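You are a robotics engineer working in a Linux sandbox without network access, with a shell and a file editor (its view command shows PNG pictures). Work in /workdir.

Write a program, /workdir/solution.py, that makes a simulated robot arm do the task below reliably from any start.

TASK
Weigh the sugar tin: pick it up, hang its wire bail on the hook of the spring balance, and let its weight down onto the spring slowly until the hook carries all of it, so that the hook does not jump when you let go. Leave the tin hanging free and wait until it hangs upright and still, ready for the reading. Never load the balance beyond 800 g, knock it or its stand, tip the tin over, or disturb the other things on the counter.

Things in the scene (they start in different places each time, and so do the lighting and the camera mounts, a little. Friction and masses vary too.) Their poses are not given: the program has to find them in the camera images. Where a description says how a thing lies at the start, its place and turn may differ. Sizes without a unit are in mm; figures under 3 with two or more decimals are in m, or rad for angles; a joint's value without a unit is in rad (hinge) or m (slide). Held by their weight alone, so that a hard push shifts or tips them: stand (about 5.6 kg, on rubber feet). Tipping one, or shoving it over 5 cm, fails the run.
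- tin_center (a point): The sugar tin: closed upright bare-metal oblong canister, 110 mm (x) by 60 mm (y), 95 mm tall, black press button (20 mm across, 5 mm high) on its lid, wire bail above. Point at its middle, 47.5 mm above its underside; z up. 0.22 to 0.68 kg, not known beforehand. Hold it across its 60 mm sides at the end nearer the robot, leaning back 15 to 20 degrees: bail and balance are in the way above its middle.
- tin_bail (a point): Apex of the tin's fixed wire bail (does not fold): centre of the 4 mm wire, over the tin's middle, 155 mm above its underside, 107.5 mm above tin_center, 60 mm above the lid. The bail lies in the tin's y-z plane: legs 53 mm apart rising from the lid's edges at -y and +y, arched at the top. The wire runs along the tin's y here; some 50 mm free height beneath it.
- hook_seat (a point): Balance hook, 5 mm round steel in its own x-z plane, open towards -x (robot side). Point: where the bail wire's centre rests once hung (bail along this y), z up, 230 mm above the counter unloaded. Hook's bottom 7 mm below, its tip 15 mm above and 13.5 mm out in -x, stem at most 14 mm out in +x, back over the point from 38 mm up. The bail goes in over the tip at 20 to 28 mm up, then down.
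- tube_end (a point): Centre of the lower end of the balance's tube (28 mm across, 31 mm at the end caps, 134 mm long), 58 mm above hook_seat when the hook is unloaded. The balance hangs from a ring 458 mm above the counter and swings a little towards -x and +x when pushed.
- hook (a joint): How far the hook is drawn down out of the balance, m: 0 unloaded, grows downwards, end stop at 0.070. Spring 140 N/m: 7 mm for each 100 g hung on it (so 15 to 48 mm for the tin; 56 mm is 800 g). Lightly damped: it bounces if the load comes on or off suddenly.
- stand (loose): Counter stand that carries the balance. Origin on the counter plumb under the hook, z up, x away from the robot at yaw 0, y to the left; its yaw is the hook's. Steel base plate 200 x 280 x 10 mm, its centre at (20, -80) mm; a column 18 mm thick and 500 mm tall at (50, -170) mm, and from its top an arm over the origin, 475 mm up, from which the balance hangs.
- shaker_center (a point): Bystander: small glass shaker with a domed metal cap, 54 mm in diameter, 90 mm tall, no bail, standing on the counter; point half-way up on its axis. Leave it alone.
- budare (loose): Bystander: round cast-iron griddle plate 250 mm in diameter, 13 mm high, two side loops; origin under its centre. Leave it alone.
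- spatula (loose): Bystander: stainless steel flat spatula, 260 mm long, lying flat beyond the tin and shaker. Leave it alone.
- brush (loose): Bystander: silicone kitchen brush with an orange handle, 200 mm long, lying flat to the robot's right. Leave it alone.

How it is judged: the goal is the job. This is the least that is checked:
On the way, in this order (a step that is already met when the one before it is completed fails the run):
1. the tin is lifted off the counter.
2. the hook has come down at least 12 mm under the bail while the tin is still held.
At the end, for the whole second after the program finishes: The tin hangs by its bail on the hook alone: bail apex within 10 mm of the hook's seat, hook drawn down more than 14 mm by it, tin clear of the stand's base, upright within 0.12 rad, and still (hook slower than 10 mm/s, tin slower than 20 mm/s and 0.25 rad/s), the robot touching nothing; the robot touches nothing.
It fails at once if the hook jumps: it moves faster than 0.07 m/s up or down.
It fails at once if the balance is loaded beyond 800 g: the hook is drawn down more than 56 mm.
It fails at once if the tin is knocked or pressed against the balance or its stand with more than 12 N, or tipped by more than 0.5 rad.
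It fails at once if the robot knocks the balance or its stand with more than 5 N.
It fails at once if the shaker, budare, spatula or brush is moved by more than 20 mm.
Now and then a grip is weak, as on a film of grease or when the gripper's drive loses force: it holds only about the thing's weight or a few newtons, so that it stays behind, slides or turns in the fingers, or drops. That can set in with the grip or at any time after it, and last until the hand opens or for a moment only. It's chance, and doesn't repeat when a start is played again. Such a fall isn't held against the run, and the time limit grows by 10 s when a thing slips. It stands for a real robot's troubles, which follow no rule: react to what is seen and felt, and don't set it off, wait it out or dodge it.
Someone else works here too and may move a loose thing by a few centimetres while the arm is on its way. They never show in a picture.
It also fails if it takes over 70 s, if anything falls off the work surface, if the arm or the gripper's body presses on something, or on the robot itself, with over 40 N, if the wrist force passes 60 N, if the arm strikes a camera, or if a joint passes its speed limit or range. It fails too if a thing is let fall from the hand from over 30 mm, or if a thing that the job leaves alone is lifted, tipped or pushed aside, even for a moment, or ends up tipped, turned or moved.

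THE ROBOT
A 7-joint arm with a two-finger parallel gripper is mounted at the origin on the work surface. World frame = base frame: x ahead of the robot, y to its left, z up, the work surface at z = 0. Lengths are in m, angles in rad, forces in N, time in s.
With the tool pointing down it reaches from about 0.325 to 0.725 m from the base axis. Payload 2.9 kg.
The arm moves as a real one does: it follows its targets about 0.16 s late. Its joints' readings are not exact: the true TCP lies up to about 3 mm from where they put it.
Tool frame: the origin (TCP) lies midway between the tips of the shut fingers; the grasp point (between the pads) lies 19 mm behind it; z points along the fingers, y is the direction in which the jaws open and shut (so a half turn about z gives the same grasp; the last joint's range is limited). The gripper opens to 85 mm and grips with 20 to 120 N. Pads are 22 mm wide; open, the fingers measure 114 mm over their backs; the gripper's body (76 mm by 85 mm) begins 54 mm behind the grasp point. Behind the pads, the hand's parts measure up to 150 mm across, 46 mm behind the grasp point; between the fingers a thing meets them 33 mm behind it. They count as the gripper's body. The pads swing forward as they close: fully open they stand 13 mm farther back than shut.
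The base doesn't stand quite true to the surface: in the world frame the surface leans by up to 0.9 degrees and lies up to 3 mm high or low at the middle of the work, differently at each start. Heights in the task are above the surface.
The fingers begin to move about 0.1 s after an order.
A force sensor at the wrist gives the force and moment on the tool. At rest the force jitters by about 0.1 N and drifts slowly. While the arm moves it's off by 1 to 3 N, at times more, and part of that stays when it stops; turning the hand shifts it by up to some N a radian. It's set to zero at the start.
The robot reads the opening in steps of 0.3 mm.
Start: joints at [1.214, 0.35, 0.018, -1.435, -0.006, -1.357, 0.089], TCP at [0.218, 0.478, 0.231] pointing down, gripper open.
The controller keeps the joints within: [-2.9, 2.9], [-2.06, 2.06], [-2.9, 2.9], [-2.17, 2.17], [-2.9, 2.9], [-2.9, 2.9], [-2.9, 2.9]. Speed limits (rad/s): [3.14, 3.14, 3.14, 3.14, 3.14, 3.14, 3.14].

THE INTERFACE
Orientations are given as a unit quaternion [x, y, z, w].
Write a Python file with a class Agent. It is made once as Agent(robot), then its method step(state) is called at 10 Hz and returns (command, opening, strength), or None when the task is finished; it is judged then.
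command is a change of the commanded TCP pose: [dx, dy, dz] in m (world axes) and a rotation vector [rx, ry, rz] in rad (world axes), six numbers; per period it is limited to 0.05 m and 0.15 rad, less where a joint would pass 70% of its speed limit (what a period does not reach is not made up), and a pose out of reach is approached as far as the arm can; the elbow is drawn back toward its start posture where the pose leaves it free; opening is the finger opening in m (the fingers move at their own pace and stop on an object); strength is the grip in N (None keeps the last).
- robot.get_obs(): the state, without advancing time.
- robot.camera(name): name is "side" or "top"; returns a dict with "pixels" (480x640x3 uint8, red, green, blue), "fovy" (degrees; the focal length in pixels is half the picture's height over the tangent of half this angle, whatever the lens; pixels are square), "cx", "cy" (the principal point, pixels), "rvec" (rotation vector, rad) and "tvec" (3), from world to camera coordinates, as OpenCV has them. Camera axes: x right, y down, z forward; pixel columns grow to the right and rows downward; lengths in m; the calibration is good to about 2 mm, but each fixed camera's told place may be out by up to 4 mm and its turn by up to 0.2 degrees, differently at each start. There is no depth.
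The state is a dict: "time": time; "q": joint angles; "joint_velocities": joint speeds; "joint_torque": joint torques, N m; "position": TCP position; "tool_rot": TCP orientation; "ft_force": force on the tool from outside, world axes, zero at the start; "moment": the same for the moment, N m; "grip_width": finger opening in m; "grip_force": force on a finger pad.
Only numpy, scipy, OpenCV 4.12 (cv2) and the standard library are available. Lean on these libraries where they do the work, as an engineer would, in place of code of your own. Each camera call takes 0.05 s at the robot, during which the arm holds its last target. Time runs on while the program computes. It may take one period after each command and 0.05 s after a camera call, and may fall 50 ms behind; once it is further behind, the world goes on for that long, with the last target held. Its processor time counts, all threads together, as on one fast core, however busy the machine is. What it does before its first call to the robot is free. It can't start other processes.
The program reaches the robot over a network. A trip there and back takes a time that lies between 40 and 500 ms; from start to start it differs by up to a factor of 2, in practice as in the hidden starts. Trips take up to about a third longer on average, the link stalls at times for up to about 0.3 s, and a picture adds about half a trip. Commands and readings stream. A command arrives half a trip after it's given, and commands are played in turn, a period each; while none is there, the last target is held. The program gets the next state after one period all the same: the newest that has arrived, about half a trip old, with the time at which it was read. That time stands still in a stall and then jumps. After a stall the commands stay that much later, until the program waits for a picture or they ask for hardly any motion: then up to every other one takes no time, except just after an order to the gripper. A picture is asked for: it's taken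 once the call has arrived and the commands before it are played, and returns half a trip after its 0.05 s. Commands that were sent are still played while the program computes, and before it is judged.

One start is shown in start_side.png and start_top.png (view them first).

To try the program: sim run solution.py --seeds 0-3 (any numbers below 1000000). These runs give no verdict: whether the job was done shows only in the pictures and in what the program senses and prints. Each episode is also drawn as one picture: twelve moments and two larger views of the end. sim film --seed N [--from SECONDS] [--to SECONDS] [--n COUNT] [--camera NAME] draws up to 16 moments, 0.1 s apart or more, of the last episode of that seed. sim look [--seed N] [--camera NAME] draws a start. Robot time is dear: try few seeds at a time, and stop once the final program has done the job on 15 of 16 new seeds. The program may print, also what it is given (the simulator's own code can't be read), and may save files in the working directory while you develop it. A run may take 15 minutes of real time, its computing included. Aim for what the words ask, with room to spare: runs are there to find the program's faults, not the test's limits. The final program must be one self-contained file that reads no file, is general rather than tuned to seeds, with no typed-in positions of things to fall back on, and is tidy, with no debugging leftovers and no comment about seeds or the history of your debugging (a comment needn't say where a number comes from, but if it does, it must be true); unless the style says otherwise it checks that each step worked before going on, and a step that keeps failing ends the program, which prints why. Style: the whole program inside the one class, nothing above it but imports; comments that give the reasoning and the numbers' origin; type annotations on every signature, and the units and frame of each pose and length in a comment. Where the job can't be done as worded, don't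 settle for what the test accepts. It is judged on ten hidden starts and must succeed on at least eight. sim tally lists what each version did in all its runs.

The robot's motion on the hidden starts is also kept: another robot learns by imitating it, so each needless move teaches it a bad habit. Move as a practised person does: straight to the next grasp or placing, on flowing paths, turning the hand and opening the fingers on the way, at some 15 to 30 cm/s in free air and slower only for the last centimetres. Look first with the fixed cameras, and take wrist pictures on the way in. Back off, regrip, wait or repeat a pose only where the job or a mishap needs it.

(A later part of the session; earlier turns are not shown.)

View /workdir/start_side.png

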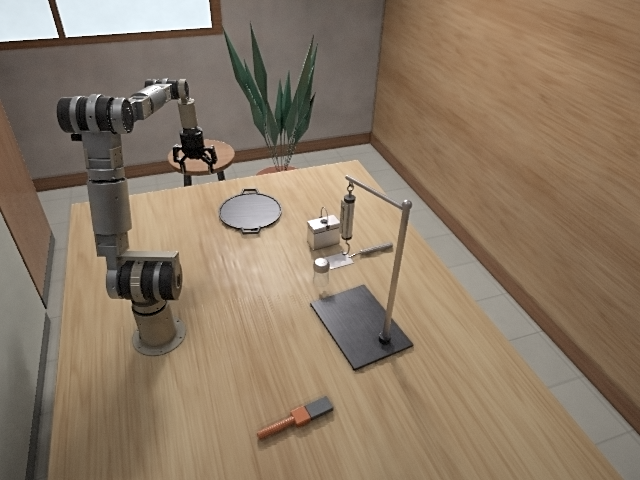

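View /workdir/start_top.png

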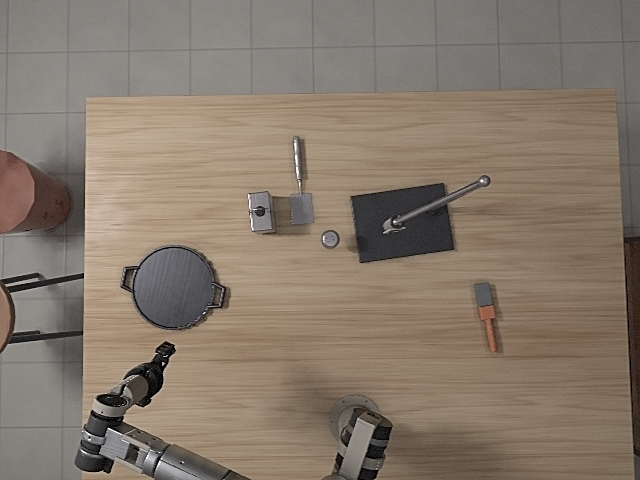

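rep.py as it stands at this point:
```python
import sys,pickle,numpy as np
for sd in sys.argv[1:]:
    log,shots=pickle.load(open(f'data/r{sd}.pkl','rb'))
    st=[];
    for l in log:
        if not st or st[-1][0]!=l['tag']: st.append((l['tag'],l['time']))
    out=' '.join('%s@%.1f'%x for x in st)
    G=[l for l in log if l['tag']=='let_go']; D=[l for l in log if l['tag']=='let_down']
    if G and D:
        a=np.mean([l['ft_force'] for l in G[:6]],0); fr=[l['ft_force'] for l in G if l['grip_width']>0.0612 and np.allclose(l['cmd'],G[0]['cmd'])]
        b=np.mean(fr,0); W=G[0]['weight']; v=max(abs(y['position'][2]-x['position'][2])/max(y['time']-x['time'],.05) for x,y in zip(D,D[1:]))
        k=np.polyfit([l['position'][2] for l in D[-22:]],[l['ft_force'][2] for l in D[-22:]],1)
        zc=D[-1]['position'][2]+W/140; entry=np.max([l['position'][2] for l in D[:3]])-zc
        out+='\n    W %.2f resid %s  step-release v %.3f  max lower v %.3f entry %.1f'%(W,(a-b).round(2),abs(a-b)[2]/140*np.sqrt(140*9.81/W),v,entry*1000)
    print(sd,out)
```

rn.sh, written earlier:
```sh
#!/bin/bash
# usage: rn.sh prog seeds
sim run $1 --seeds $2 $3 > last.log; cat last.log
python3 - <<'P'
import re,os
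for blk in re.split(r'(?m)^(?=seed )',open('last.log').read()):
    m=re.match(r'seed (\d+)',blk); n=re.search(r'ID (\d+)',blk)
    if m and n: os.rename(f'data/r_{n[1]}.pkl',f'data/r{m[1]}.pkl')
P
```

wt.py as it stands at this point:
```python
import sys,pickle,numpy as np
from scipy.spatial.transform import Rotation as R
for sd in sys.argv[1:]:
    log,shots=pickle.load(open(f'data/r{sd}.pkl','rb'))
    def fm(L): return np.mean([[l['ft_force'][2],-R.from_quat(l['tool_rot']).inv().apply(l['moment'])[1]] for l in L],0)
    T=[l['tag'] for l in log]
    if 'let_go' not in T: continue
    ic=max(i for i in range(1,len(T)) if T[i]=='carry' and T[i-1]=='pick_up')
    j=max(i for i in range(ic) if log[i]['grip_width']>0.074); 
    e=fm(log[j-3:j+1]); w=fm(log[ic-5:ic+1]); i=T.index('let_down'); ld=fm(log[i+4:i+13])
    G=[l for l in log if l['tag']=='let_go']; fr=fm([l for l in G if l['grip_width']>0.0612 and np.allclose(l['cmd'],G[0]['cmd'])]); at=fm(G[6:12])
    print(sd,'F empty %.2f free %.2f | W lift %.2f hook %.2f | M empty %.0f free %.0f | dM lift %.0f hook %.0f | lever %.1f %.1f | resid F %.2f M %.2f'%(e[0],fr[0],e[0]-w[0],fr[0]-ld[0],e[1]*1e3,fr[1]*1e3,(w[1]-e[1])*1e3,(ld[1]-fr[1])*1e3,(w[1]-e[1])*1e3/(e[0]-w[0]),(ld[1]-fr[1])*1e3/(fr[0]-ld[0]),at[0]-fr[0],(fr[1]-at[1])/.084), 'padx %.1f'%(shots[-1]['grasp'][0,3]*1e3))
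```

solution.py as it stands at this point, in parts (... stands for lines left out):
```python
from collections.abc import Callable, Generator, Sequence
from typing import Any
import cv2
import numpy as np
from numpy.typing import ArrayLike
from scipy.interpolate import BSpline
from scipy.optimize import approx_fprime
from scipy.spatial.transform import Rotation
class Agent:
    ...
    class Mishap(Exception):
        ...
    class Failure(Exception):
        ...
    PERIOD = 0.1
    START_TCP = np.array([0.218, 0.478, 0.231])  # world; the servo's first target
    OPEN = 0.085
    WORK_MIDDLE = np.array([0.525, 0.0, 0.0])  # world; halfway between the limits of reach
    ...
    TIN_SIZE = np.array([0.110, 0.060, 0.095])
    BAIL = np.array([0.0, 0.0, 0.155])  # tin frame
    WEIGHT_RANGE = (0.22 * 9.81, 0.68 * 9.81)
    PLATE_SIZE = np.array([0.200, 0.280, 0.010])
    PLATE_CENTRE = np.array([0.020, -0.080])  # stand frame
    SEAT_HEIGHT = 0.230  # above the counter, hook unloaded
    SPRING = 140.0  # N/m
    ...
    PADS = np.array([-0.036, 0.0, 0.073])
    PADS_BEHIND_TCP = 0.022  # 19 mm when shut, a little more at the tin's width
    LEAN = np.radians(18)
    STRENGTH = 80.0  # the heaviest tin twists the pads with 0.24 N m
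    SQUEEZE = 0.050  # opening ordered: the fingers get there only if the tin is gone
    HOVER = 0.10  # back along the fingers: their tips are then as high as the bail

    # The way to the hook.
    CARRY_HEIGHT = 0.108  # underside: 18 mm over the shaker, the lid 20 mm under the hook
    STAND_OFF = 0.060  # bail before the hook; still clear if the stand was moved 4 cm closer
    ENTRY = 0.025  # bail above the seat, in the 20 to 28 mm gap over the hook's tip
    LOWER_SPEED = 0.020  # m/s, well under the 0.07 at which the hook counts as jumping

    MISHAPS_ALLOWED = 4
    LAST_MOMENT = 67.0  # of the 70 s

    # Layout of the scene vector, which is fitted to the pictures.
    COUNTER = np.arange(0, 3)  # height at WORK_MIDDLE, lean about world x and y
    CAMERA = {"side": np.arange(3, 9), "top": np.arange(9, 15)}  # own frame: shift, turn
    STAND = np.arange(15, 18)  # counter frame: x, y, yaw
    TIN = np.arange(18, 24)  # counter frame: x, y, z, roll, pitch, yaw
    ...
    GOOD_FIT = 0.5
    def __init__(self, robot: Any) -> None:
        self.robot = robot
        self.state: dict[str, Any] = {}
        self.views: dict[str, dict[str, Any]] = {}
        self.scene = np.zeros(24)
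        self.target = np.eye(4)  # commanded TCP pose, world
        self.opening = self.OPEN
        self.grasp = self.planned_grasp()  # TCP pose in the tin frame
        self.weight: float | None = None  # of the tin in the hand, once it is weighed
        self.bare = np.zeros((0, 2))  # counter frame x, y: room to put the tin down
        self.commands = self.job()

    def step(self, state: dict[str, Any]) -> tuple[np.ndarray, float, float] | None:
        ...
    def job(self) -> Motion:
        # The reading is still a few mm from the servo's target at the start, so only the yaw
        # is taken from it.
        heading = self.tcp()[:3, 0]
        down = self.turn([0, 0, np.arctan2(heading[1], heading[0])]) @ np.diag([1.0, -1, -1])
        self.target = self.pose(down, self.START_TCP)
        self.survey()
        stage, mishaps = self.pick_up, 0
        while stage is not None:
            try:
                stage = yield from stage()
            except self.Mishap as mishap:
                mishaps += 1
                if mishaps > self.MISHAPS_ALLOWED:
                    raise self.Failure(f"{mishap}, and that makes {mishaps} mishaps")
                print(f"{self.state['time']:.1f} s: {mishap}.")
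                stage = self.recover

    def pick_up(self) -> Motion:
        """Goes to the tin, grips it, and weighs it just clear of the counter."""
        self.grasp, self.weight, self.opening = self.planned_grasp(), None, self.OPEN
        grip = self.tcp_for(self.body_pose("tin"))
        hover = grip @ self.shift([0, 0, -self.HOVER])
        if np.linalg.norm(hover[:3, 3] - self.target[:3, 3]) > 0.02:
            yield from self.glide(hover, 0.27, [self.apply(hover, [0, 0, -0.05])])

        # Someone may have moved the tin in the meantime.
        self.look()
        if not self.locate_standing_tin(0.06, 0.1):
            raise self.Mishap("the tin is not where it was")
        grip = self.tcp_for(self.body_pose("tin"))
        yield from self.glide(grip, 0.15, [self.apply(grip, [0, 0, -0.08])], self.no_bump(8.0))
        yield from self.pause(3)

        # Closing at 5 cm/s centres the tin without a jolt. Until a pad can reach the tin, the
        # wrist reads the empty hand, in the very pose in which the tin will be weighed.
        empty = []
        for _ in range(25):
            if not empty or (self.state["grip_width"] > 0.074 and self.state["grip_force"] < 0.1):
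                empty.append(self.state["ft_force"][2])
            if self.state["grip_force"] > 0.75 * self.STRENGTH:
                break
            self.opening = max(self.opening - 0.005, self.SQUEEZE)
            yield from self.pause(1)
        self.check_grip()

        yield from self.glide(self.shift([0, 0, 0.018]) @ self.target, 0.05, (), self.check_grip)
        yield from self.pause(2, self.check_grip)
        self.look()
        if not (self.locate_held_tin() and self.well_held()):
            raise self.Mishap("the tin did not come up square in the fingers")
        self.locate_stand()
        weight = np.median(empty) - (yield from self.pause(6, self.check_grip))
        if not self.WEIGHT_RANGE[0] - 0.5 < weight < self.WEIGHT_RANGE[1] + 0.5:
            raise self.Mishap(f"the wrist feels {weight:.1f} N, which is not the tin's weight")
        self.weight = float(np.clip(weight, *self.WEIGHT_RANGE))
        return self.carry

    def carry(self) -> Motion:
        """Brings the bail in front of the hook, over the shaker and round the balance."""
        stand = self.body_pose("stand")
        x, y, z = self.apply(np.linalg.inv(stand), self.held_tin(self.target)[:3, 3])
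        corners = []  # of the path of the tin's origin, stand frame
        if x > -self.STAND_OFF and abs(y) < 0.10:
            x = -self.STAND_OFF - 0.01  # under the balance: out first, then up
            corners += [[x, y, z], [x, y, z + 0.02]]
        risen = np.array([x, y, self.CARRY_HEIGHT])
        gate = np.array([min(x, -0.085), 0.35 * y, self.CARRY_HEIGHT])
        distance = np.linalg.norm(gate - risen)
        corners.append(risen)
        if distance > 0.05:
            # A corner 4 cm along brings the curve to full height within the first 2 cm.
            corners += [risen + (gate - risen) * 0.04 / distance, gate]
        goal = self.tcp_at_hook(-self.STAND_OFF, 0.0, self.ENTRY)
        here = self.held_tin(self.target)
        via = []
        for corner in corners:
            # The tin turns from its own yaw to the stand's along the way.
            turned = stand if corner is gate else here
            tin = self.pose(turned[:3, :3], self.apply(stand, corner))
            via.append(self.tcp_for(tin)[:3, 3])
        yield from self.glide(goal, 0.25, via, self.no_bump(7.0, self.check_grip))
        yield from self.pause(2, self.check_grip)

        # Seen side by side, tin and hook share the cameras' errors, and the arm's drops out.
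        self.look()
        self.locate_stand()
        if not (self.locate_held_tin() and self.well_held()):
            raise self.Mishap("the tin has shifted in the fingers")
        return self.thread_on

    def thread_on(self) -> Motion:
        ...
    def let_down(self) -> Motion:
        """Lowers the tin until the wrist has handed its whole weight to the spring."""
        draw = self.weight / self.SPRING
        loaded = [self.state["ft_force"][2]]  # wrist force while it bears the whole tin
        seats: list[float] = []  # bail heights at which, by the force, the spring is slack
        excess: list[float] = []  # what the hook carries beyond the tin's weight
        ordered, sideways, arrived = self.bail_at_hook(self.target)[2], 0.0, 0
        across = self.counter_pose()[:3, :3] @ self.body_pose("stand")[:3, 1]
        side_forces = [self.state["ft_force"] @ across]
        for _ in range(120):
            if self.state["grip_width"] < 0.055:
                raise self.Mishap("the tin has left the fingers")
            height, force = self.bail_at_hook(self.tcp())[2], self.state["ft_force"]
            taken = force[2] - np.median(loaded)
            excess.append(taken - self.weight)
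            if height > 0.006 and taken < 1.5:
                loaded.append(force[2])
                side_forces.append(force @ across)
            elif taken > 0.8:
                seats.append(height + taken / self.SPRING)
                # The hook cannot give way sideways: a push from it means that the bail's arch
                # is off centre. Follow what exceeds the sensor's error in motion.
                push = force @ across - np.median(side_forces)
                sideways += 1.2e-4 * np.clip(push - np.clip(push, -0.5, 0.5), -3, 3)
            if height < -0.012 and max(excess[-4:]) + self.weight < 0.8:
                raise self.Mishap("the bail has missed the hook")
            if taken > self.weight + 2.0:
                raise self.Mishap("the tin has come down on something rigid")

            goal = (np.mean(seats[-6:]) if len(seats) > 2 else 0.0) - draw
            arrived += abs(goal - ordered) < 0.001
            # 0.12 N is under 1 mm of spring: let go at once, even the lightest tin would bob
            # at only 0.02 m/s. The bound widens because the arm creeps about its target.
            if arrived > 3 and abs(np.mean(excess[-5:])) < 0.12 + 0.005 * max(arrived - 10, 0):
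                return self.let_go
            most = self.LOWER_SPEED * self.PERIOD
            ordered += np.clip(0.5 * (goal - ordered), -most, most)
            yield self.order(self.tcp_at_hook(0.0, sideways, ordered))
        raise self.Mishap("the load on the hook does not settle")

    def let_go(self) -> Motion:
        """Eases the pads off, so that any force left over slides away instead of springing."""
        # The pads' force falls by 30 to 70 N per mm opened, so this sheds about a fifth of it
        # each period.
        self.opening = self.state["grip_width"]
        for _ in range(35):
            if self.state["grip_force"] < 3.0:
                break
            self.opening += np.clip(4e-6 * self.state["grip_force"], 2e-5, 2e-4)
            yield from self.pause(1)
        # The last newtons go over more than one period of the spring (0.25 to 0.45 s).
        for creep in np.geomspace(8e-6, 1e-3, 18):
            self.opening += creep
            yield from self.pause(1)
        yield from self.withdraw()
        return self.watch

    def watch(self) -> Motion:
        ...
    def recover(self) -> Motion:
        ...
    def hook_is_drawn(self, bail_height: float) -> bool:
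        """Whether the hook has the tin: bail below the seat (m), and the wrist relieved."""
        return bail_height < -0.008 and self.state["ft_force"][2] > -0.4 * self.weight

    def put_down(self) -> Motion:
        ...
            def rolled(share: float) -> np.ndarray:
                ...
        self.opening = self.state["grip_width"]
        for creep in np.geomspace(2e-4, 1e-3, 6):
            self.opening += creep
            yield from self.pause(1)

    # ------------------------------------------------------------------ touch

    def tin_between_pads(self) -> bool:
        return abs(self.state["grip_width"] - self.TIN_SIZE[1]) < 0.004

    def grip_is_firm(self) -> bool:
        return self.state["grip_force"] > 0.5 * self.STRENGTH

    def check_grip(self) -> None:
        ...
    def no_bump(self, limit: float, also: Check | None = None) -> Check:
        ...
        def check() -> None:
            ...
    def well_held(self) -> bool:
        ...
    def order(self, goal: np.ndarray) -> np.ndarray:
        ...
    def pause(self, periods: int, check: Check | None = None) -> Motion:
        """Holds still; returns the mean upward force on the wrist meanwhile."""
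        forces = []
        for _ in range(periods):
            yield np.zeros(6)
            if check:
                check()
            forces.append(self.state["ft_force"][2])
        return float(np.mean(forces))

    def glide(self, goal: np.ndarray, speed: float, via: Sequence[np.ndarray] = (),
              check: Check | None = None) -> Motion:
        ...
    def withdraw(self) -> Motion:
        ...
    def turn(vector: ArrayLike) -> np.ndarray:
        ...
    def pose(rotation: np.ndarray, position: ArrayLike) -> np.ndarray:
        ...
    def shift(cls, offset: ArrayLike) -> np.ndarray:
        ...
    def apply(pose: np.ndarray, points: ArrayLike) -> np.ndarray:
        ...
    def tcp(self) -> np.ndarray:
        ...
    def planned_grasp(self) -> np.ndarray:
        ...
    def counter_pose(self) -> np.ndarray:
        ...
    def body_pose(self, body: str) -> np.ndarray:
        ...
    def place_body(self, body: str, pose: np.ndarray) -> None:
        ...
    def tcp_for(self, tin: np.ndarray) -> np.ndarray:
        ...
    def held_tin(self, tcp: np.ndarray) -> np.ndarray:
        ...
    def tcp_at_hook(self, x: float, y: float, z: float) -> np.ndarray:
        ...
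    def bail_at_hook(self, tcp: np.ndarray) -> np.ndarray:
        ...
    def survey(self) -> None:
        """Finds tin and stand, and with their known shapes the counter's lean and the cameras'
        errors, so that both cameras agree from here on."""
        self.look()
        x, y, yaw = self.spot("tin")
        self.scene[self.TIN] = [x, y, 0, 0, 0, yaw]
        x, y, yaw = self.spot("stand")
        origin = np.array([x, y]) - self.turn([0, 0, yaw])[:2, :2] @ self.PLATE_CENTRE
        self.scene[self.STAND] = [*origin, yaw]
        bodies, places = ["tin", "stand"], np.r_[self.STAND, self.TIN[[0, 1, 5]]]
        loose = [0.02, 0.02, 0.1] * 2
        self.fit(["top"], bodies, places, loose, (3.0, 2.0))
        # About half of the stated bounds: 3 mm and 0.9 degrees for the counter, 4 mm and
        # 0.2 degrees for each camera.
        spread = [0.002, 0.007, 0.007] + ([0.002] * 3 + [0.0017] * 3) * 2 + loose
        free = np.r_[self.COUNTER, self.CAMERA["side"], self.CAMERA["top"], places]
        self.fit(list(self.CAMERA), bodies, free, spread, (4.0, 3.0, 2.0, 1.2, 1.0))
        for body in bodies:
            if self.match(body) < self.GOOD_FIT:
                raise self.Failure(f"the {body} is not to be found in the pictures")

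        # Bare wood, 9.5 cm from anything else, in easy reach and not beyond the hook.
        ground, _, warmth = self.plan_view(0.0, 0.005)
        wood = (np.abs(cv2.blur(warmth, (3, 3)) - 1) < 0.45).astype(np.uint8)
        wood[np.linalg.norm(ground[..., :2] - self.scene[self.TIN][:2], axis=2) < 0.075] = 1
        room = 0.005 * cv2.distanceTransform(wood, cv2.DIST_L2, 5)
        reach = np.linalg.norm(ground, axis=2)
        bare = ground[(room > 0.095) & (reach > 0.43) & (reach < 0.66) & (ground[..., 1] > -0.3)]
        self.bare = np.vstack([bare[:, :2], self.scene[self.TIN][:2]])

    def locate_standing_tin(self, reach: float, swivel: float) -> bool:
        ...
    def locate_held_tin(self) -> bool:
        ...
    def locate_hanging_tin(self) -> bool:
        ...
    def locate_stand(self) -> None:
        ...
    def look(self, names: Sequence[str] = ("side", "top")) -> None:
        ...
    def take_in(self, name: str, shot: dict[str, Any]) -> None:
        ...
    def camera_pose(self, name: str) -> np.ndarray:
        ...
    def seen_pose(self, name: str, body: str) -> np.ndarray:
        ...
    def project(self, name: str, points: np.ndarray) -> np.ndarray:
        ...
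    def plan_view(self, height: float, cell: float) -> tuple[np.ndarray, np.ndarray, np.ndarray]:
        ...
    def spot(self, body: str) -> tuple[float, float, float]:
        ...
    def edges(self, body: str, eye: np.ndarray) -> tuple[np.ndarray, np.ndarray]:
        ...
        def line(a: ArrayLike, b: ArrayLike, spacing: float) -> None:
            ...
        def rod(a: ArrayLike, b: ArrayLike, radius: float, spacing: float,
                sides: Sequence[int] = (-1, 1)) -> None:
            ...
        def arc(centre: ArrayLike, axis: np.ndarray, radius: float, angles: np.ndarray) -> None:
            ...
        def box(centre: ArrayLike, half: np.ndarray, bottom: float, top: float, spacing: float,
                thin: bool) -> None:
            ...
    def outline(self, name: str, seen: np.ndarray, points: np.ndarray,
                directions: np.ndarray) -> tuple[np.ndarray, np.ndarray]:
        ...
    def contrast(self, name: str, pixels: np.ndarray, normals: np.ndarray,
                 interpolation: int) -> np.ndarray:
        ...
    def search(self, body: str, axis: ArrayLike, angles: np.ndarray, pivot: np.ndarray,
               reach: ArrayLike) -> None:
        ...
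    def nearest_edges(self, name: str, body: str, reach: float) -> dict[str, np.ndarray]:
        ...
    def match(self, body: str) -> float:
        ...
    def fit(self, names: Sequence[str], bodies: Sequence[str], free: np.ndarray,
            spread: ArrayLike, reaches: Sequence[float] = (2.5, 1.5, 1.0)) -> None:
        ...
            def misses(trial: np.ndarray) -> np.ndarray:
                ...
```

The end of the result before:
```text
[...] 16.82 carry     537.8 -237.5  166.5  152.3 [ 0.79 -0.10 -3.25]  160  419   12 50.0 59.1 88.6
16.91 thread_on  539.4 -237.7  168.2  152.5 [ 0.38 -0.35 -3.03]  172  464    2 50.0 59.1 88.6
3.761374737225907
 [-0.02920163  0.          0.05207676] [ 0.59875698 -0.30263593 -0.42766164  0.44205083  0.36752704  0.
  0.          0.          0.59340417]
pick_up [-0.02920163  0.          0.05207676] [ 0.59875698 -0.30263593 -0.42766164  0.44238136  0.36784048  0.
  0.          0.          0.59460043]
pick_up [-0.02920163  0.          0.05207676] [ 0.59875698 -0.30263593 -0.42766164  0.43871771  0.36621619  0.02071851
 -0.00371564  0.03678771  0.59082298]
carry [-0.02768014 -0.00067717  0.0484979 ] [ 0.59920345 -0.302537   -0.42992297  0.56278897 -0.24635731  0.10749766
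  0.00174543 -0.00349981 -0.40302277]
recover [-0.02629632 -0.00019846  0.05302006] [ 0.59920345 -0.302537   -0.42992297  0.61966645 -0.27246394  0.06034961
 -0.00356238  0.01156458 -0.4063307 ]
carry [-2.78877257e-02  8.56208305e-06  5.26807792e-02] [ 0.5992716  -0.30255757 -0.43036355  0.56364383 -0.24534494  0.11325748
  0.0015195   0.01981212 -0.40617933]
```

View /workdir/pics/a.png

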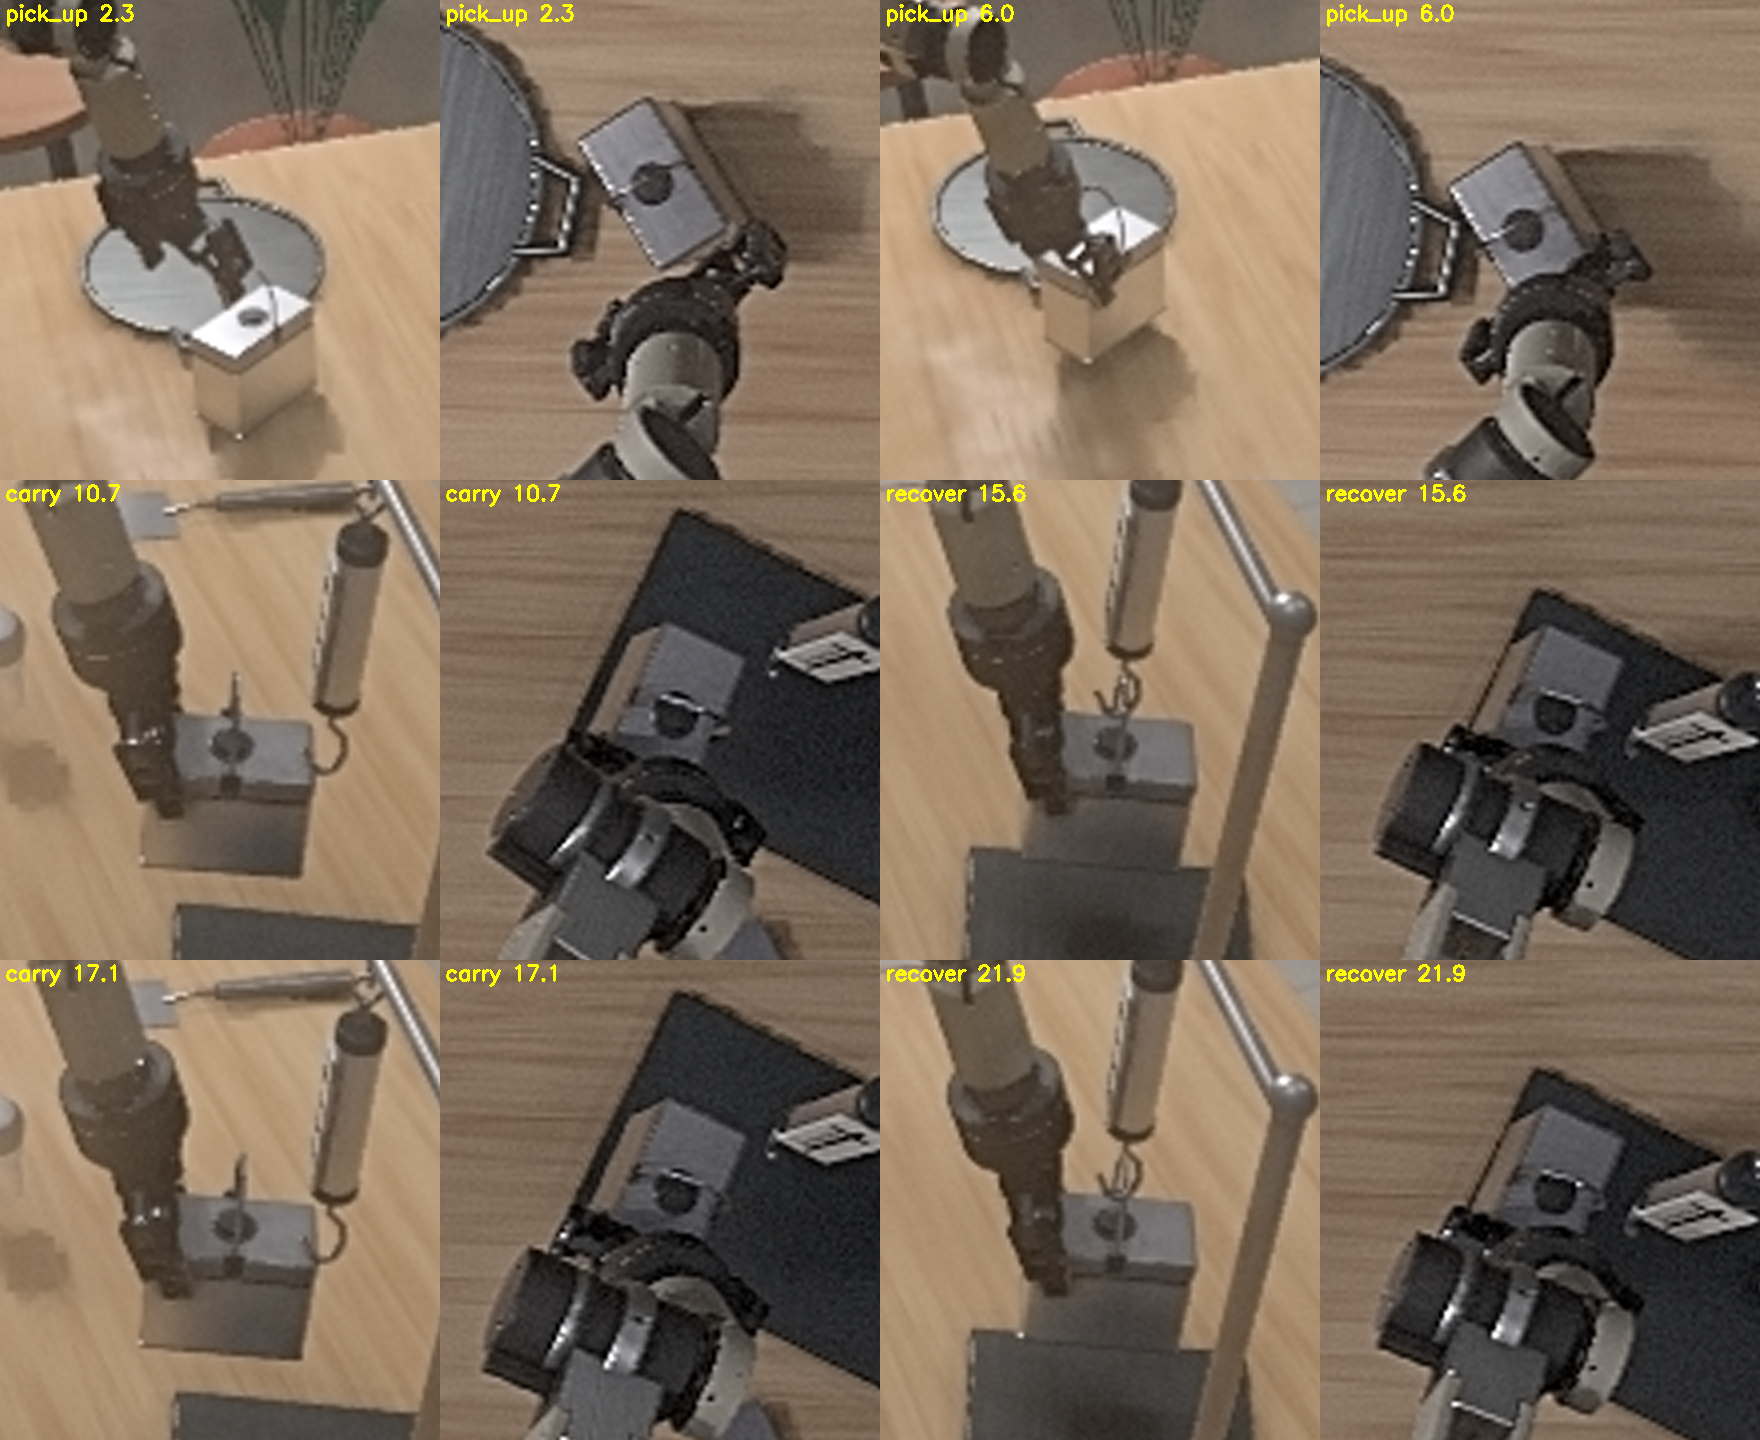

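```bash
cd /workdir; python3 - <<'E'
import pickle,numpy as np
np.set_printoptions(precision=3,suppress=True,linewidth=200)
l,s=pickle.load(open('data/r10.pkl','rb'))
for x in l:
    if 6.5<x['time']<10.5 and round(x['time']*10)%3==0: print('%.1f'%x['time'],x['position'],x['cmd'][:3,3],x['q'])
for sd in range(12):
    l,s=pickle.load(open(f'data/r{sd}.pkl','rb')); q=np.array([x['q'] for x in l]); print(sd,q.min(0),q.max(0))
E
python3 - <<'E'
t=open('/workdir/solution.py').read()
def rep(a,b):
    global t
    assert t.count(a)==1,a
    t=t.replace(a,b)
rep("""        gate = np.array([min(x, -0.085), 0.35 * y, self.CARRY_HEIGHT])
""","""        # On the straight line, unless that would brush the hook from the side.
        gate = np.array([min(0.35 * x - 0.65 * self.STAND_OFF, -0.085), 0.35 * y, risen[2]])
""")
rep("""        here = self.held_tin(self.target)
        via = []
        for corner in corners:
            # The tin turns from its own yaw to the stand's along the way.
            turned = stand if corner is gate else here
            tin = self.pose(turned[:3, :3], self.apply(stand, corner))
            via.append(self.tcp_for(tin)[:3, 3])
        yield from self.glide(goal, 0.25, via, self.no_bump(7.0, self.check_grip))
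        yield from self.pause(2, self.check_grip)
""","""        # The TCP's offset from the tin: as now while rising, as at the goal when at the gate.
        offsets = [tcp[:3, 3] - self.apply(self.counter_pose(), self.held_tin(tcp)[:3, 3])
                   for tcp in (self.target, goal)]
        via = [self.apply(self.counter_pose() @ stand, corner) + offsets[corner is gate]
               for corner in corners]
        yield from self.glide(goal, 0.25, via, self.no_bump(7.0, self.check_grip))
        yield from self.arrive(0.004, self.check_grip)
""")
rep("""            yield from self.glide(hover, 0.27, [self.apply(hover, [0, 0, -0.05])])
""","""            yield from self.glide(hover, 0.27, [self.apply(hover, [0, 0, -0.05])])
            yield from self.arrive(0.012)
""")
rep("""        yield from self.pause(3)

""","""        yield from self.arrive(0.004, self.no_bump(8.0))

""")
rep("""                empty.append(self.state["ft_force"][2])
""","""                empty.append(self.wrist_load())
""")
rep("""        yield from self.pause(2, self.check_grip)
        self.look()
        if not (self.locate_held_tin() and self.well_held()):
            raise self.Mishap("the tin did not come up square in the fingers")
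        self.locate_stand()
        weight = np.median(empty) - (yield from self.pause(6, self.check_grip))
""","""        yield from self.arrive(0.006, self.check_grip)
        self.look()
        if not (self.locate_held_tin() and self.well_held()):
            raise self.Mishap("the tin did not come up square in the fingers")
        self.locate_stand()
        self.empty = np.mean(empty[-4:], axis=0)
        weight = np.mean((yield from self.pause(3, self.check_grip)) - self.empty)
""")
a=t.index("        draw = self.weight / self.SPRING\n"); b=t.index("    def let_go")
t=t[:a]+'''        across = self.counter_pose()[:3, :3] @ self.body_pose("stand")[:3, 1]
        side_forces = [self.state["ft_force"] @ across]  # while the bail is clear of the hook
        borne: list[float] = []  # what the wrist still bears of the tin's weight
        levels: list[float] = []  # bail heights at which, by the spring's rate, it will be none
        ordered, sideways, arrived = self.bail_at_hook(self.target)[2], 0.0, 0
        for _ in range(120):
            if not self.tin_between_pads():
                raise self.Mishap("the tin has left the fingers")
            height, side_force = self.bail_at_hook(self.tcp())[2], self.state["ft_force"] @ across
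            borne.append(np.mean(self.wrist_load() - self.empty))
            if borne[-1] < self.weight - 1.0:
                levels.append(height - borne[-1] / self.SPRING)
                # The hook cannot give way sideways: a push from it means that the bail's arch
                # is off centre. Follow what exceeds the sensor's error in motion.
                push = side_force - np.median(side_forces)
                sideways += 1e-4 * np.clip(push - np.clip(push, -0.5, 0.5), -3, 3)
            elif height > 0.006:
                side_forces.append(side_force)
            if height < -0.013 and min(borne[-3:]) > self.weight - 0.6:
                raise self.Mishap("the bail has missed the hook")
            if borne[-1] < -2.0:
                raise self.Mishap("the tin has come down on something rigid")

            goal = np.mean(levels[-6:]) if len(levels) > 2 else -self.weight / self.SPRING
            goal = max(goal, -self.MOST_DRAW)
            arrived += abs(goal - ordered) < 0.001
            # 0.12 N is under 1 mm of spring: let go at once, even the lightest tin would bob
            # at only 0.02 m/s. The bound widens because the arm creeps about its target.
            bound = min(0.12 + 0.01 * max(arrived - 10, 0), 0.4)
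            if arrived > 3 and abs(np.mean(borne[-5:])) < bound:
                return self.let_go
            most = self.LOWER_SPEED * self.PERIOD
            ordered += np.clip(0.5 * (goal - ordered), -most, most)
            yield self.order(self.tcp_at_hook(0.0, sideways, ordered))
        raise self.Mishap("the load on the hook does not settle")

'''+t[b:]
rep("""    MISHAPS_ALLOWED""","""    MOST_DRAW = 0.052  # between the heaviest tin's 48 mm and the balance's limit of 56

    # The wrist sensor, from its readings: it sits this far behind the TCP, and the hand's own
    # weight turns it with this many N m when held level.
    SENSOR_BEHIND_TCP = 0.20
    HAND_MOMENT = 0.65

    MISHAPS_ALLOWED""")
rep("counts as jumping\n\n    MOST","counts as jumping\n    MOST")
rep("""        self.bare = np""","""        self.empty = np.zeros(2)  # wrist_load() just before the grip
        self.bare = np""")
rep("""    def tin_between_pads""",'''    def wrist_load(self) -> np.ndarray:
        """The weight at the tin's middle in N, told twice: by the wrist's force and by its
        moment. Each is off by about 0.2 N after a move, but not in the same way."""
        tcp = self.tcp()
        level = np.cross(tcp[:3, 1], [0, 0, -1])  # world; along the tin, away from the robot
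        sensor = self.grasp @ [0, 0, -self.SENSOR_BEHIND_TCP, 1]  # tin frame
        moment = -self.state["moment"] @ tcp[:3, 1] - self.HAND_MOMENT * (tcp[:3, 2] @ level)
        return np.array([-self.state["ft_force"][2], moment / self.LEVER])

    def tin_between_pads''')
rep("""        sensor = self.grasp @ [0, 0, -self.SENSOR_BEHIND_TCP, 1]  # tin frame
""","")
rep("""    # The wrist sensor, from its readings: it sits this far behind the TCP, and the hand's own
    # weight turns it with this many N m when held level.
    SENSOR_BEHIND_TCP = 0.20
""","""    # From the wrist sensor's readings: the lever of the tin's weight in this grasp, and the
    # moment in N m that the hand's own weight would have if it were held level.
    LEVER = 0.091
""")
rep('''returns the mean upward force on the wrist meanwhile."""
        forces = []''','''returns the mean wrist_load() meanwhile."""
        loads = []''')
rep('''            forces.append(self.state["ft_force"][2])
        return float(np.mean(forces))
''','''            loads.append(self.wrist_load())
        return np.mean(loads, axis=0)

    def arrive(self, within: float, check: Check | None = None) -> Motion:
        """Lets the arm catch up with its target, to `within` m."""
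        for _ in range(15):
            if np.linalg.norm(self.state["position"] - self.target[:3, 3]) < within:
                return
            yield from self.pause(1, check)
        # The controller drops what a command cannot reach, so go on from where the arm is.
        self.target = self.tcp()
''')
rep('''self.state["ft_force"][2] > -0.4 * self.weight''','''np.mean(self.wrist_load() - self.empty) < 0.4 * self.weight''')
open('/workdir/solution.py','w').write(t)
E
cat solution.py dev_tail.py > dev.py; ./rn.sh dev.py 10-15 | grep -v -e drawn -e ID; python3 rep.py 10 11 12 13 14 15; python3 wt.py 10 11 12 13 14 15
```

```text
6.6 [0.419 0.351 0.076] [0.419 0.351 0.076] [ 0.929  0.407 -0.15  -1.872  0.017 -0.561  0.202]
6.9 [0.418 0.35  0.078] [0.419 0.35  0.114] [ 0.929  0.402 -0.15  -1.871  0.013 -0.57   0.21 ]
7.2 [0.418 0.349 0.117] [0.404 0.317 0.162] [ 0.964  0.347 -0.178 -1.832 -0.014 -0.667  0.285]
7.5 [0.405 0.317 0.164] [0.37  0.25  0.162] [ 1.015  0.227 -0.233 -1.861 -0.065 -0.752  0.387]
7.8 [0.371 0.251 0.167] [0.336 0.184 0.162] [ 1.067  0.083 -0.298 -2.022 -0.144 -0.749  0.518]
8.1 [0.342 0.189 0.17 ] [0.322 0.112 0.161] [ 1.308 -0.056 -0.528 -2.147 -0.263 -0.767  0.698]
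8.4 [0.343 0.137 0.176] [0.337 0.039 0.159] [ 1.625 -0.165 -0.849 -2.162 -0.386 -0.843  0.829]
8.7 [0.36  0.066 0.174] [ 0.365 -0.029  0.157] [ 1.471 -0.186 -0.893 -2.163 -0.375 -0.845  0.709]
9.0 [ 0.383 -0.002  0.17 ] [ 0.401 -0.095  0.155] [ 1.313 -0.019 -1.049 -2.086 -0.121 -0.776  0.367]
9.3 [ 0.419 -0.063  0.172] [ 0.44  -0.158  0.152] [ 0.901  0.19  -0.968 -1.963  0.197 -0.761 -0.043]
9.6 [ 0.46  -0.126  0.17 ] [ 0.483 -0.218  0.15 ] [ 0.535  0.313 -0.821 -1.835  0.331 -0.788 -0.214]
9.9 [ 0.501 -0.185  0.168] [ 0.516 -0.262  0.148] [ 0.278  0.418 -0.703 -1.693  0.381 -0.823 -0.252]
10.2 [ 0.531 -0.233  0.166] [ 0.521 -0.268  0.148] [ 0.111  0.492 -0.617 -1.577  0.385 -0.849 -0.217]
0 [-0.315  0.045 -0.57  -2.073 -0.068 -1.356 -0.258] [ 1.217  0.556  0.022 -1.435  0.283 -0.458  0.349]
1 [-0.232  0.216 -0.307 -1.847 -0.146 -1.356 -0.753] [ 1.218  0.676  0.046 -1.441  0.261 -0.7    0.773]
2 [-0.22   0.023 -0.55  -2.097 -0.239 -1.356 -0.26 ] [ 1.256  0.601  0.022 -1.407  0.255 -0.592  1.099]
3 [-0.188  0.162 -0.369 -1.958 -0.225 -1.356 -0.56 ] [ 1.21   0.584  0.022 -1.441  0.284 -0.623  1.111]
4 [-0.34   0.012 -0.582 -2.095 -0.22  -1.356 -0.291] [ 1.218  0.564  0.022 -1.414  0.265 -0.559  0.97 ]
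5 [-0.388  0.035 -0.532 -1.994 -0.156 -1.356 -0.316] [ 1.218  0.622  0.054 -1.367  0.161 -0.487  0.703]
6 [-0.378  0.034 -0.48  -2.001 -0.069 -1.356 -0.683] [ 1.218  0.458  0.022 -1.435  0.314 -0.472  0.209]
7 [-0.272  0.092 -0.527 -2.035 -0.053 -1.356 -0.299] [ 1.213  0.489  0.022 -1.435  0.229 -0.513  0.365]
8 [-0.286 -0.058 -0.621 -2.064 -0.186 -1.356 -0.813] [ 1.218  0.6    0.093 -1.34   0.321 -0.438  0.47 ]
9 [-0.12   0.057 -0.497 -2.021 -0.002 -1.356 -0.636] [ 1.218  0.356  0.022 -1.441  0.389 -0.531  0.091]
10 [-0.348 -0.189 -1.05  -2.163 -0.39  -1.356 -0.252] [ 1.625  0.56   0.022 -1.382  0.387 -0.516  0.829]
11 [-0.206  0.013 -0.556 -2.112 -0.246 -1.357 -0.022] [ 1.215  0.617  0.022 -1.366  0.153 -0.449  0.949]
seed 10: ran (41.16 s, 0.53 s of it while the program computed)
  peaks (forces smoothed over 0.04 s; joint_speed as a share of its limit): {'wrist_N': 8.04, 'joint_speed': 0.59}
  printed:
    15.0 s: the bail has missed the hook.
    21.3 s: the bail has missed the hook.
    27.4 s: the bail has missed the hook.
    33.7 s: the bail has missed the hook.
    Giving up: the bail has missed the hook, and that makes 5 mishaps.
    t0.70 s0.86 t0.72 t0.78 s0.86 s0.86 t0.81 t0.72 s0.86 t0.82 t0.72 s0.86 t0.81 t0.71 s0.85 t0.84 t0.71 s0.85 t0.83
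seed 11: ran (23.06 s, 0.29 s of it while the program computed)
  peaks (forces smoothed over 0.04 s; joint_speed as a share of its limit): {'wrist_N': 9.06, 'joint_speed': 0.36}
  printed:
    The tin hangs still, 0.02 rad from upright, and draws the hook down 34 mm: about 489 g.
    t0.82 s0.86 t0.81 t0.85 s0.86 s0.85 t0.79 t0.72
seed 12: ran (23.63 s, 0.3 s of it while the program computed)
  peaks (forces smoothed over 0.04 s; joint_speed as a share of its limit): {'wrist_N': 7.73, 'joint_speed': 0.23}
  printed:
    The tin hangs still, 0.00 rad from upright, and draws the hook down 45 mm: about 644 g.
    t0.74 s0.80 t0.73 t0.82 s0.80 s0.78 t0.81 t0.81
seed 13: ran (23.19 s, 0.34 s of it while the program computed)
  peaks (forces smoothed over 0.04 s; joint_speed as a share of its limit): {'wrist_N': 7.85, 'joint_speed': 0.25}; upsets: ['tin was moved 32 mm at 2.2 s']
  printed:
    The tin hangs still, 0.03 rad from upright, and draws the hook down 45 mm: about 646 g.
    t0.79 s0.80 t0.82 t0.78 s0.81 s0.78 t0.89 t0.87
seed 14: ran (28.86 s, 0.57 s of it while the program computed)
  peaks (forces smoothed over 0.04 s; joint_speed as a share of its limit): {'wrist_N': 7.16, 'joint_speed': 1.05}
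  printed:
    5.8 s: the grip has gone weak.
    The tin hangs still, 0.02 rad from upright, and draws the hook down 16 mm: about 235 g.
    t0.81 s0.84 t0.79 t0.79 t0.82 t0.80 t0.77 s0.83 s0.81 t0.88 t0.89
seed 15: ran (23.67 s, 0.33 s of it while the program computed)
  peaks (forces smoothed over 0.04 s; joint_speed as a share of its limit): {'wrist_N': 8.21, 'joint_speed': 0.39}
  printed:
    The tin hangs still, 0.03 rad from upright, and draws the hook down 42 mm: about 594 g.
    t0.76 s0.82 t0.76 t0.86 s0.82 s0.80 t0.89 t0.87
6 run
10 pick_up@0.0 carry@6.5 thread_on@10.3 let_down@12.1 recover@15.0 carry@15.2 thread_on@16.8 let_down@18.5 recover@21.3 carry@21.5 thread_on@22.9 let_down@24.6 recover@27.4 carry@27.6 thread_on@29.1 let_down@30.9 recover@33.7 carry@33.9 thread_on@35.3 let_down@37.0
11 pick_up@0.0 carry@7.7 thread_on@10.0 let_down@11.9 let_go@15.5 watch@19.6
    W 4.92 resid [0.02 0.54 0.41]  step-release v 0.049  max lower v 0.032 entry 21.9
12 pick_up@0.0 carry@7.5 thread_on@10.3 let_down@12.0 let_go@16.0 watch@20.3
    W 6.14 resid [-0.24 -0.68 -0.46]  step-release v 0.049  max lower v 0.030 entry 21.2
13 pick_up@0.0 carry@7.3 thread_on@9.1 let_down@10.9 let_go@15.4 watch@19.6
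    W 6.01 resid [-0.02 -0.08  0.22]  step-release v 0.024  max lower v 0.031 entry 27.0
14 pick_up@0.0 recover@5.8 pick_up@9.0 carry@14.0 thread_on@16.0 let_down@17.9 let_go@20.7 watch@25.5
    W 2.26 resid [-0.24  0.4  -0.04]  step-release v 0.008  max lower v 0.029 entry 23.8
15 pick_up@0.0 carry@7.2 thread_on@9.2 let_down@11.2 let_go@15.5 watch@20.2
    W 5.60 resid [-1.04 -2.56  0.32]  step-release v 0.035  max lower v 0.029 entry 28.5
11 F empty -0.00 free -0.11 | W lift 4.97 hook 4.69 | M empty 207 free 215 | dM lift 439 hook 439 | lever 88.5 93.6 | resid F 0.40 M 0.15 padx -27.0
12 F empty 0.06 free 0.27 | W lift 6.14 hook 6.49 | M empty 164 free 179 | dM lift 615 hook 608 | lever 100.2 93.6 | resid F -0.40 M -0.48 padx -29.2
13 F empty -0.01 free -0.11 | W lift 6.06 hook 5.94 | M empty 185 free 193 | dM lift 555 hook 559 | lever 91.7 94.0 | resid F 0.15 M 0.10 padx -29.2
14 F empty -0.20 free -0.10 | W lift 2.25 hook 2.41 | M empty 189 free 202 | dM lift 223 hook 204 | lever 99.2 84.4 | resid F 0.06 M -0.05 padx -27.8
15 F empty 0.20 free 0.26 | W lift 5.59 hook 5.41 | M empty 183 free 188 | dM lift 538 hook 520 | lever 96.2 96.1 | resid F 0.22 M 0.30 padx -28.8
Traceback (most recent call last):
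  File "<stdin>", line 100, in <module>
  File "<stdin>", line 4, in rep
AssertionError:         self.bare = np
```

```bash
cd /workdir; python3 - <<'E'
import pickle,numpy as np
np.set_printoptions(precision=3,suppress=True,linewidth=200)
for sd in (14,5,8,10):
  l,s=pickle.load(open(f'data/r{sd}.pkl','rb'))
  v=np.array([abs(x['joint_velocities']).max() for x in l]); i=v.argmax(); print(sd)
  for x in l[max(i-5,0):i+5]: print('%.2f'%x['time'],x['tag'],x['position'],x['cmd'][:3,3],x['q'],x['joint_velocities'])
for sd,t in ((2,2.3),(3,2.2),(8,3.1),(9,2.5),(13,2.2)):
  l,s=pickle.load(open(f'data/r{sd}.pkl','rb'))
  p=min(l,key=lambda x:abs(x['time']-t))['position']; print(sd,t,'look done',s[1]['st']['time'],np.linalg.norm(p-s[0]['fit_tin'][18:21]-[0,0,.0475]), np.linalg.norm((p-s[0]['fit_tin'][18:21])[:2]))
E
```

```text
14
5.12 pick_up [0.602 0.102 0.052] [0.602 0.102 0.053] [ 0.249  0.56  -0.084 -1.66   0.241 -0.64  -0.529] [-0.025  0.001  0.036 -0.009 -0.035  0.006  0.025]
5.22 pick_up [0.602 0.102 0.051] [0.602 0.102 0.053] [ 0.247  0.56  -0.081 -1.661  0.238 -0.639 -0.527] [-0.025  0.002  0.035 -0.009 -0.033  0.006  0.024]
5.32 pick_up [0.602 0.102 0.051] [0.602 0.102 0.053] [ 0.244  0.56  -0.077 -1.662  0.234 -0.638 -0.52 ] [-0.039 -0.003  0.04   0.001 -0.039 -0.01   0.286]
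5.42 pick_up [0.602 0.102 0.051] [0.602 0.102 0.053] [ 0.242  0.56  -0.074 -1.663  0.231 -0.638 -0.515] [-0.019 -0.03   0.02   0.033 -0.054 -0.022 -0.19 ]
5.52 pick_up [0.602 0.102 0.051] [0.602 0.102 0.053] [ 0.24   0.558 -0.071 -1.663  0.229 -0.637 -0.515] [-0.022 -0.     0.039 -0.021 -0.026  0.012  0.022]
5.62 pick_up [0.602 0.101 0.051] [0.602 0.102 0.054] [ 0.237  0.557 -0.068 -1.665  0.226 -0.637 -0.531] [-0.095 -0.033  0.139  0.021  0.065 -0.157  0.63 ]
5.72 pick_up [0.601 0.102 0.051] [0.602 0.102 0.056] [ 0.236  0.556 -0.065 -1.666  0.224 -0.636 -0.511] [-0.022 -0.014  0.029 -0.009 -0.031  0.006  0.008]
5.82 recover [0.602 0.102 0.052] [0.602 0.102 0.056] [ 0.234  0.554 -0.062 -1.666  0.221 -0.636 -0.511] [-0.021 -0.023  0.021 -0.    -0.032  0.     0.001]
5.92 recover [0.602 0.102 0.054] [0.602 0.102 0.056] [ 0.232  0.551 -0.06  -1.666  0.218 -0.636 -0.51 ] [-0.015 -0.033  0.022 -0.001 -0.029 -0.001  0.021]
6.02 recover [0.602 0.102 0.055] [0.602 0.102 0.056] [ 0.23   0.548 -0.057 -1.666  0.215 -0.638 -0.508] [-0.017 -0.018  0.024  0.001 -0.027 -0.023  0.018]
5
15.17 carry [ 0.499 -0.08   0.15 ] [ 0.487 -0.145  0.161] [ 0.253  0.246 -0.289 -1.889 -0.066 -0.724  0.423] [-0.449 -0.241  0.072  0.15   0.184 -0.285 -0.823]
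15.26 carry [ 0.496 -0.097  0.158] [ 0.497 -0.168  0.16 ] [ 0.204  0.23  -0.283 -1.879 -0.043 -0.742  0.336] [-0.611 -0.112  0.063  0.081  0.299 -0.117 -1.031]
15.26 carry [ 0.496 -0.097  0.158] [ 0.512 -0.187  0.158] [ 0.204  0.23  -0.283 -1.879 -0.043 -0.742  0.336] [-0.611 -0.112  0.063  0.081  0.299 -0.117 -1.031]
15.47 carry [ 0.486 -0.145  0.162] [ 0.53  -0.205  0.157] [ 0.068  0.224 -0.273 -1.863  0.022 -0.753  0.131] [-0.467 -0.017  0.003  0.085  0.247 -0.07  -0.299]
15.57 carry [ 0.49  -0.159  0.164] [ 0.548 -0.22   0.155] [ 0.016  0.233 -0.26  -1.841  0.052 -0.758  0.057] [-0.493  0.218  0.164  0.329  0.318 -0.06  -0.943]
15.68 carry [ 0.502 -0.171  0.164] [ 0.563 -0.232  0.153] [-0.038  0.262 -0.239 -1.8    0.086 -0.768 -0.045] [-0.643  0.364  0.23   0.489  0.305 -0.113 -1.547]
15.78 carry [ 0.516 -0.191  0.163] [ 0.573 -0.239  0.152] [-0.103  0.302 -0.216 -1.746  0.114 -0.782 -0.124] [-0.639  0.422  0.261  0.576  0.254 -0.159 -0.735]
15.88 carry [ 0.532 -0.208  0.162] [ 0.577 -0.242  0.152] [-0.163  0.345 -0.188 -1.687  0.136 -0.799 -0.193] [-0.554  0.425  0.28   0.596  0.176 -0.176 -0.625]
15.97 carry [ 0.546 -0.222  0.16 ] [ 0.578 -0.243  0.152] [-0.21   0.382 -0.163 -1.634  0.149 -0.816 -0.245] [-0.458  0.378  0.259  0.541  0.107 -0.166 -0.478]
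16.07 carry [ 0.56  -0.236  0.159] [ 0.578 -0.243  0.152] [-0.253  0.417 -0.138 -1.583  0.156 -0.832 -0.287] [-0.339  0.269  0.201  0.393  0.041 -0.127 -0.292]
8
8.16 carry [ 0.462 -0.025  0.092] [ 0.466 -0.034  0.149] [ 0.526  0.303 -0.487 -2.027  0.115 -0.549  0.161] [-0.043 -0.325 -0.001  0.155 -0.11  -0.407 -0.329]
8.25 carry [ 0.463 -0.026  0.108] [ 0.473 -0.05   0.16 ] [ 0.52   0.27  -0.486 -2.009  0.105 -0.592  0.125] [-0.104 -0.382  0.044  0.232 -0.094 -0.524 -0.466]
8.36 carry [ 0.464 -0.028  0.13 ] [ 0.481 -0.072  0.16 ] [ 0.499  0.229 -0.477 -1.979  0.1   -0.653  0.052] [-0.316 -0.334  0.106  0.327 -0.    -0.568 -0.93 ]
8.46 carry [ 0.469 -0.038  0.147] [ 0.489 -0.094  0.16 ] [ 0.452  0.207 -0.464 -1.943  0.109 -0.705 -0.043] [-0.618 -0.109  0.164  0.38   0.261 -0.449 -1.108]
8.55 carry [ 0.474 -0.052  0.156] [ 0.503 -0.111  0.159] [ 0.385  0.206 -0.446 -1.908  0.143 -0.74  -0.158] [-0.825  0.008  0.213  0.362  0.437 -0.345 -1.35 ]
8.66 carry [ 0.482 -0.073  0.162] [ 0.523 -0.122  0.158] [ 0.288  0.218 -0.42  -1.867  0.193 -0.772 -0.31 ] [-0.932  0.202  0.267  0.398  0.471 -0.292 -1.395]
8.76 carry [ 0.492 -0.092  0.164] [ 0.546 -0.128  0.156] [ 0.195  0.245 -0.39  -1.822  0.238 -0.8   -0.445] [-0.91   0.328  0.329  0.498  0.418 -0.286 -1.243]
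8.85 carry [ 0.505 -0.109  0.164] [ 0.567 -0.132  0.154] [ 0.114  0.28  -0.357 -1.772  0.272 -0.826 -0.549] [-0.857  0.413  0.375  0.588  0.32  -0.283 -1.012]
8.96 carry [ 0.525 -0.124  0.163] [ 0.585 -0.134  0.153] [ 0.035  0.327 -0.316 -1.705  0.299 -0.857 -0.633] [-0.602  0.457  0.422  0.647  0.222 -0.279 -0.779]
9.06 carry [ 0.546 -0.13   0.161] [ 0.596 -0.136  0.152] [-0.02   0.372 -0.275 -1.64   0.315 -0.885 -0.703] [-0.504  0.44   0.389  0.638  0.092 -0.266 -0.592]
10
7.62 carry [0.383 0.273 0.167] [0.348 0.206 0.162] [ 1.049  0.134 -0.277 -1.967 -0.112 -0.751  0.469] [ 0.17  -0.487 -0.214 -0.55  -0.278  0.03   0.447]
7.72 carry [0.372 0.251 0.167] [0.336 0.184 0.162] [ 1.065  0.084 -0.297 -2.022 -0.142 -0.749  0.515] [ 0.169 -0.51  -0.206 -0.54  -0.317  0.005  0.472]
7.83 carry [0.361 0.229 0.168] [0.328 0.161 0.162] [ 1.086  0.032 -0.322 -2.075 -0.176 -0.749  0.565] [ 0.372 -0.511 -0.389 -0.504 -0.363  0.     0.535]
7.92 carry [0.351 0.21  0.168] [0.323 0.137 0.161] [ 1.148 -0.013 -0.381 -2.117 -0.213 -0.752  0.619] [ 0.999 -0.463 -0.94  -0.396 -0.417 -0.101  0.632]
8.03 carry [0.342 0.189 0.17 ] [0.323 0.112 0.161] [ 1.299 -0.055 -0.522 -2.146 -0.261 -0.767  0.693] [ 1.711 -0.348 -1.573 -0.164 -0.488 -0.186  0.72 ]
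8.12 carry [0.338 0.172 0.173] [0.326 0.087 0.16 ] [ 1.477 -0.093 -0.681 -2.157 -0.315 -0.791  0.773] [ 1.738 -0.398 -1.505 -0.061 -0.535 -0.289  0.804]
8.22 carry [0.338 0.158 0.175] [0.331 0.063 0.16 ] [ 1.605 -0.132 -0.796 -2.16  -0.36  -0.82   0.809] [ 0.693 -0.358 -0.824 -0.013 -0.369 -0.248  0.036]
8.32 carry [0.343 0.137 0.176] [0.337 0.039 0.159] [ 1.624 -0.163 -0.849 -2.162 -0.384 -0.841  0.826] [-0.179 -0.284 -0.246 -0.011 -0.11  -0.139  0.201]
8.43 carry [0.349 0.115 0.177] [0.346 0.016 0.158] [ 1.583 -0.181 -0.863 -2.163 -0.389 -0.849  0.793] [-0.545 -0.1   -0.081 -0.009  0.007 -0.034 -0.339]
8.53 carry [0.356 0.09  0.177] [ 0.355 -0.007  0.158] [ 1.525 -0.188 -0.874 -2.163 -0.389 -0.849  0.751] [-0.578 -0.004 -0.157 -0.002  0.02  -0.    -0.486]
2 2.3 look done 2.8417 0.15375789588477906 0.07996666627991518
3 2.2 look done 3.4333 0.26193728593961535 0.21104511840465262
8 3.1 look done 3.45 0.151320650507316 0.09062182431250014
9 2.5 look done 2.9417 0.14664260544634575 0.0737417857066653
13 2.2 look done 3.075 0.2318731694099884 0.17775284589682944
```

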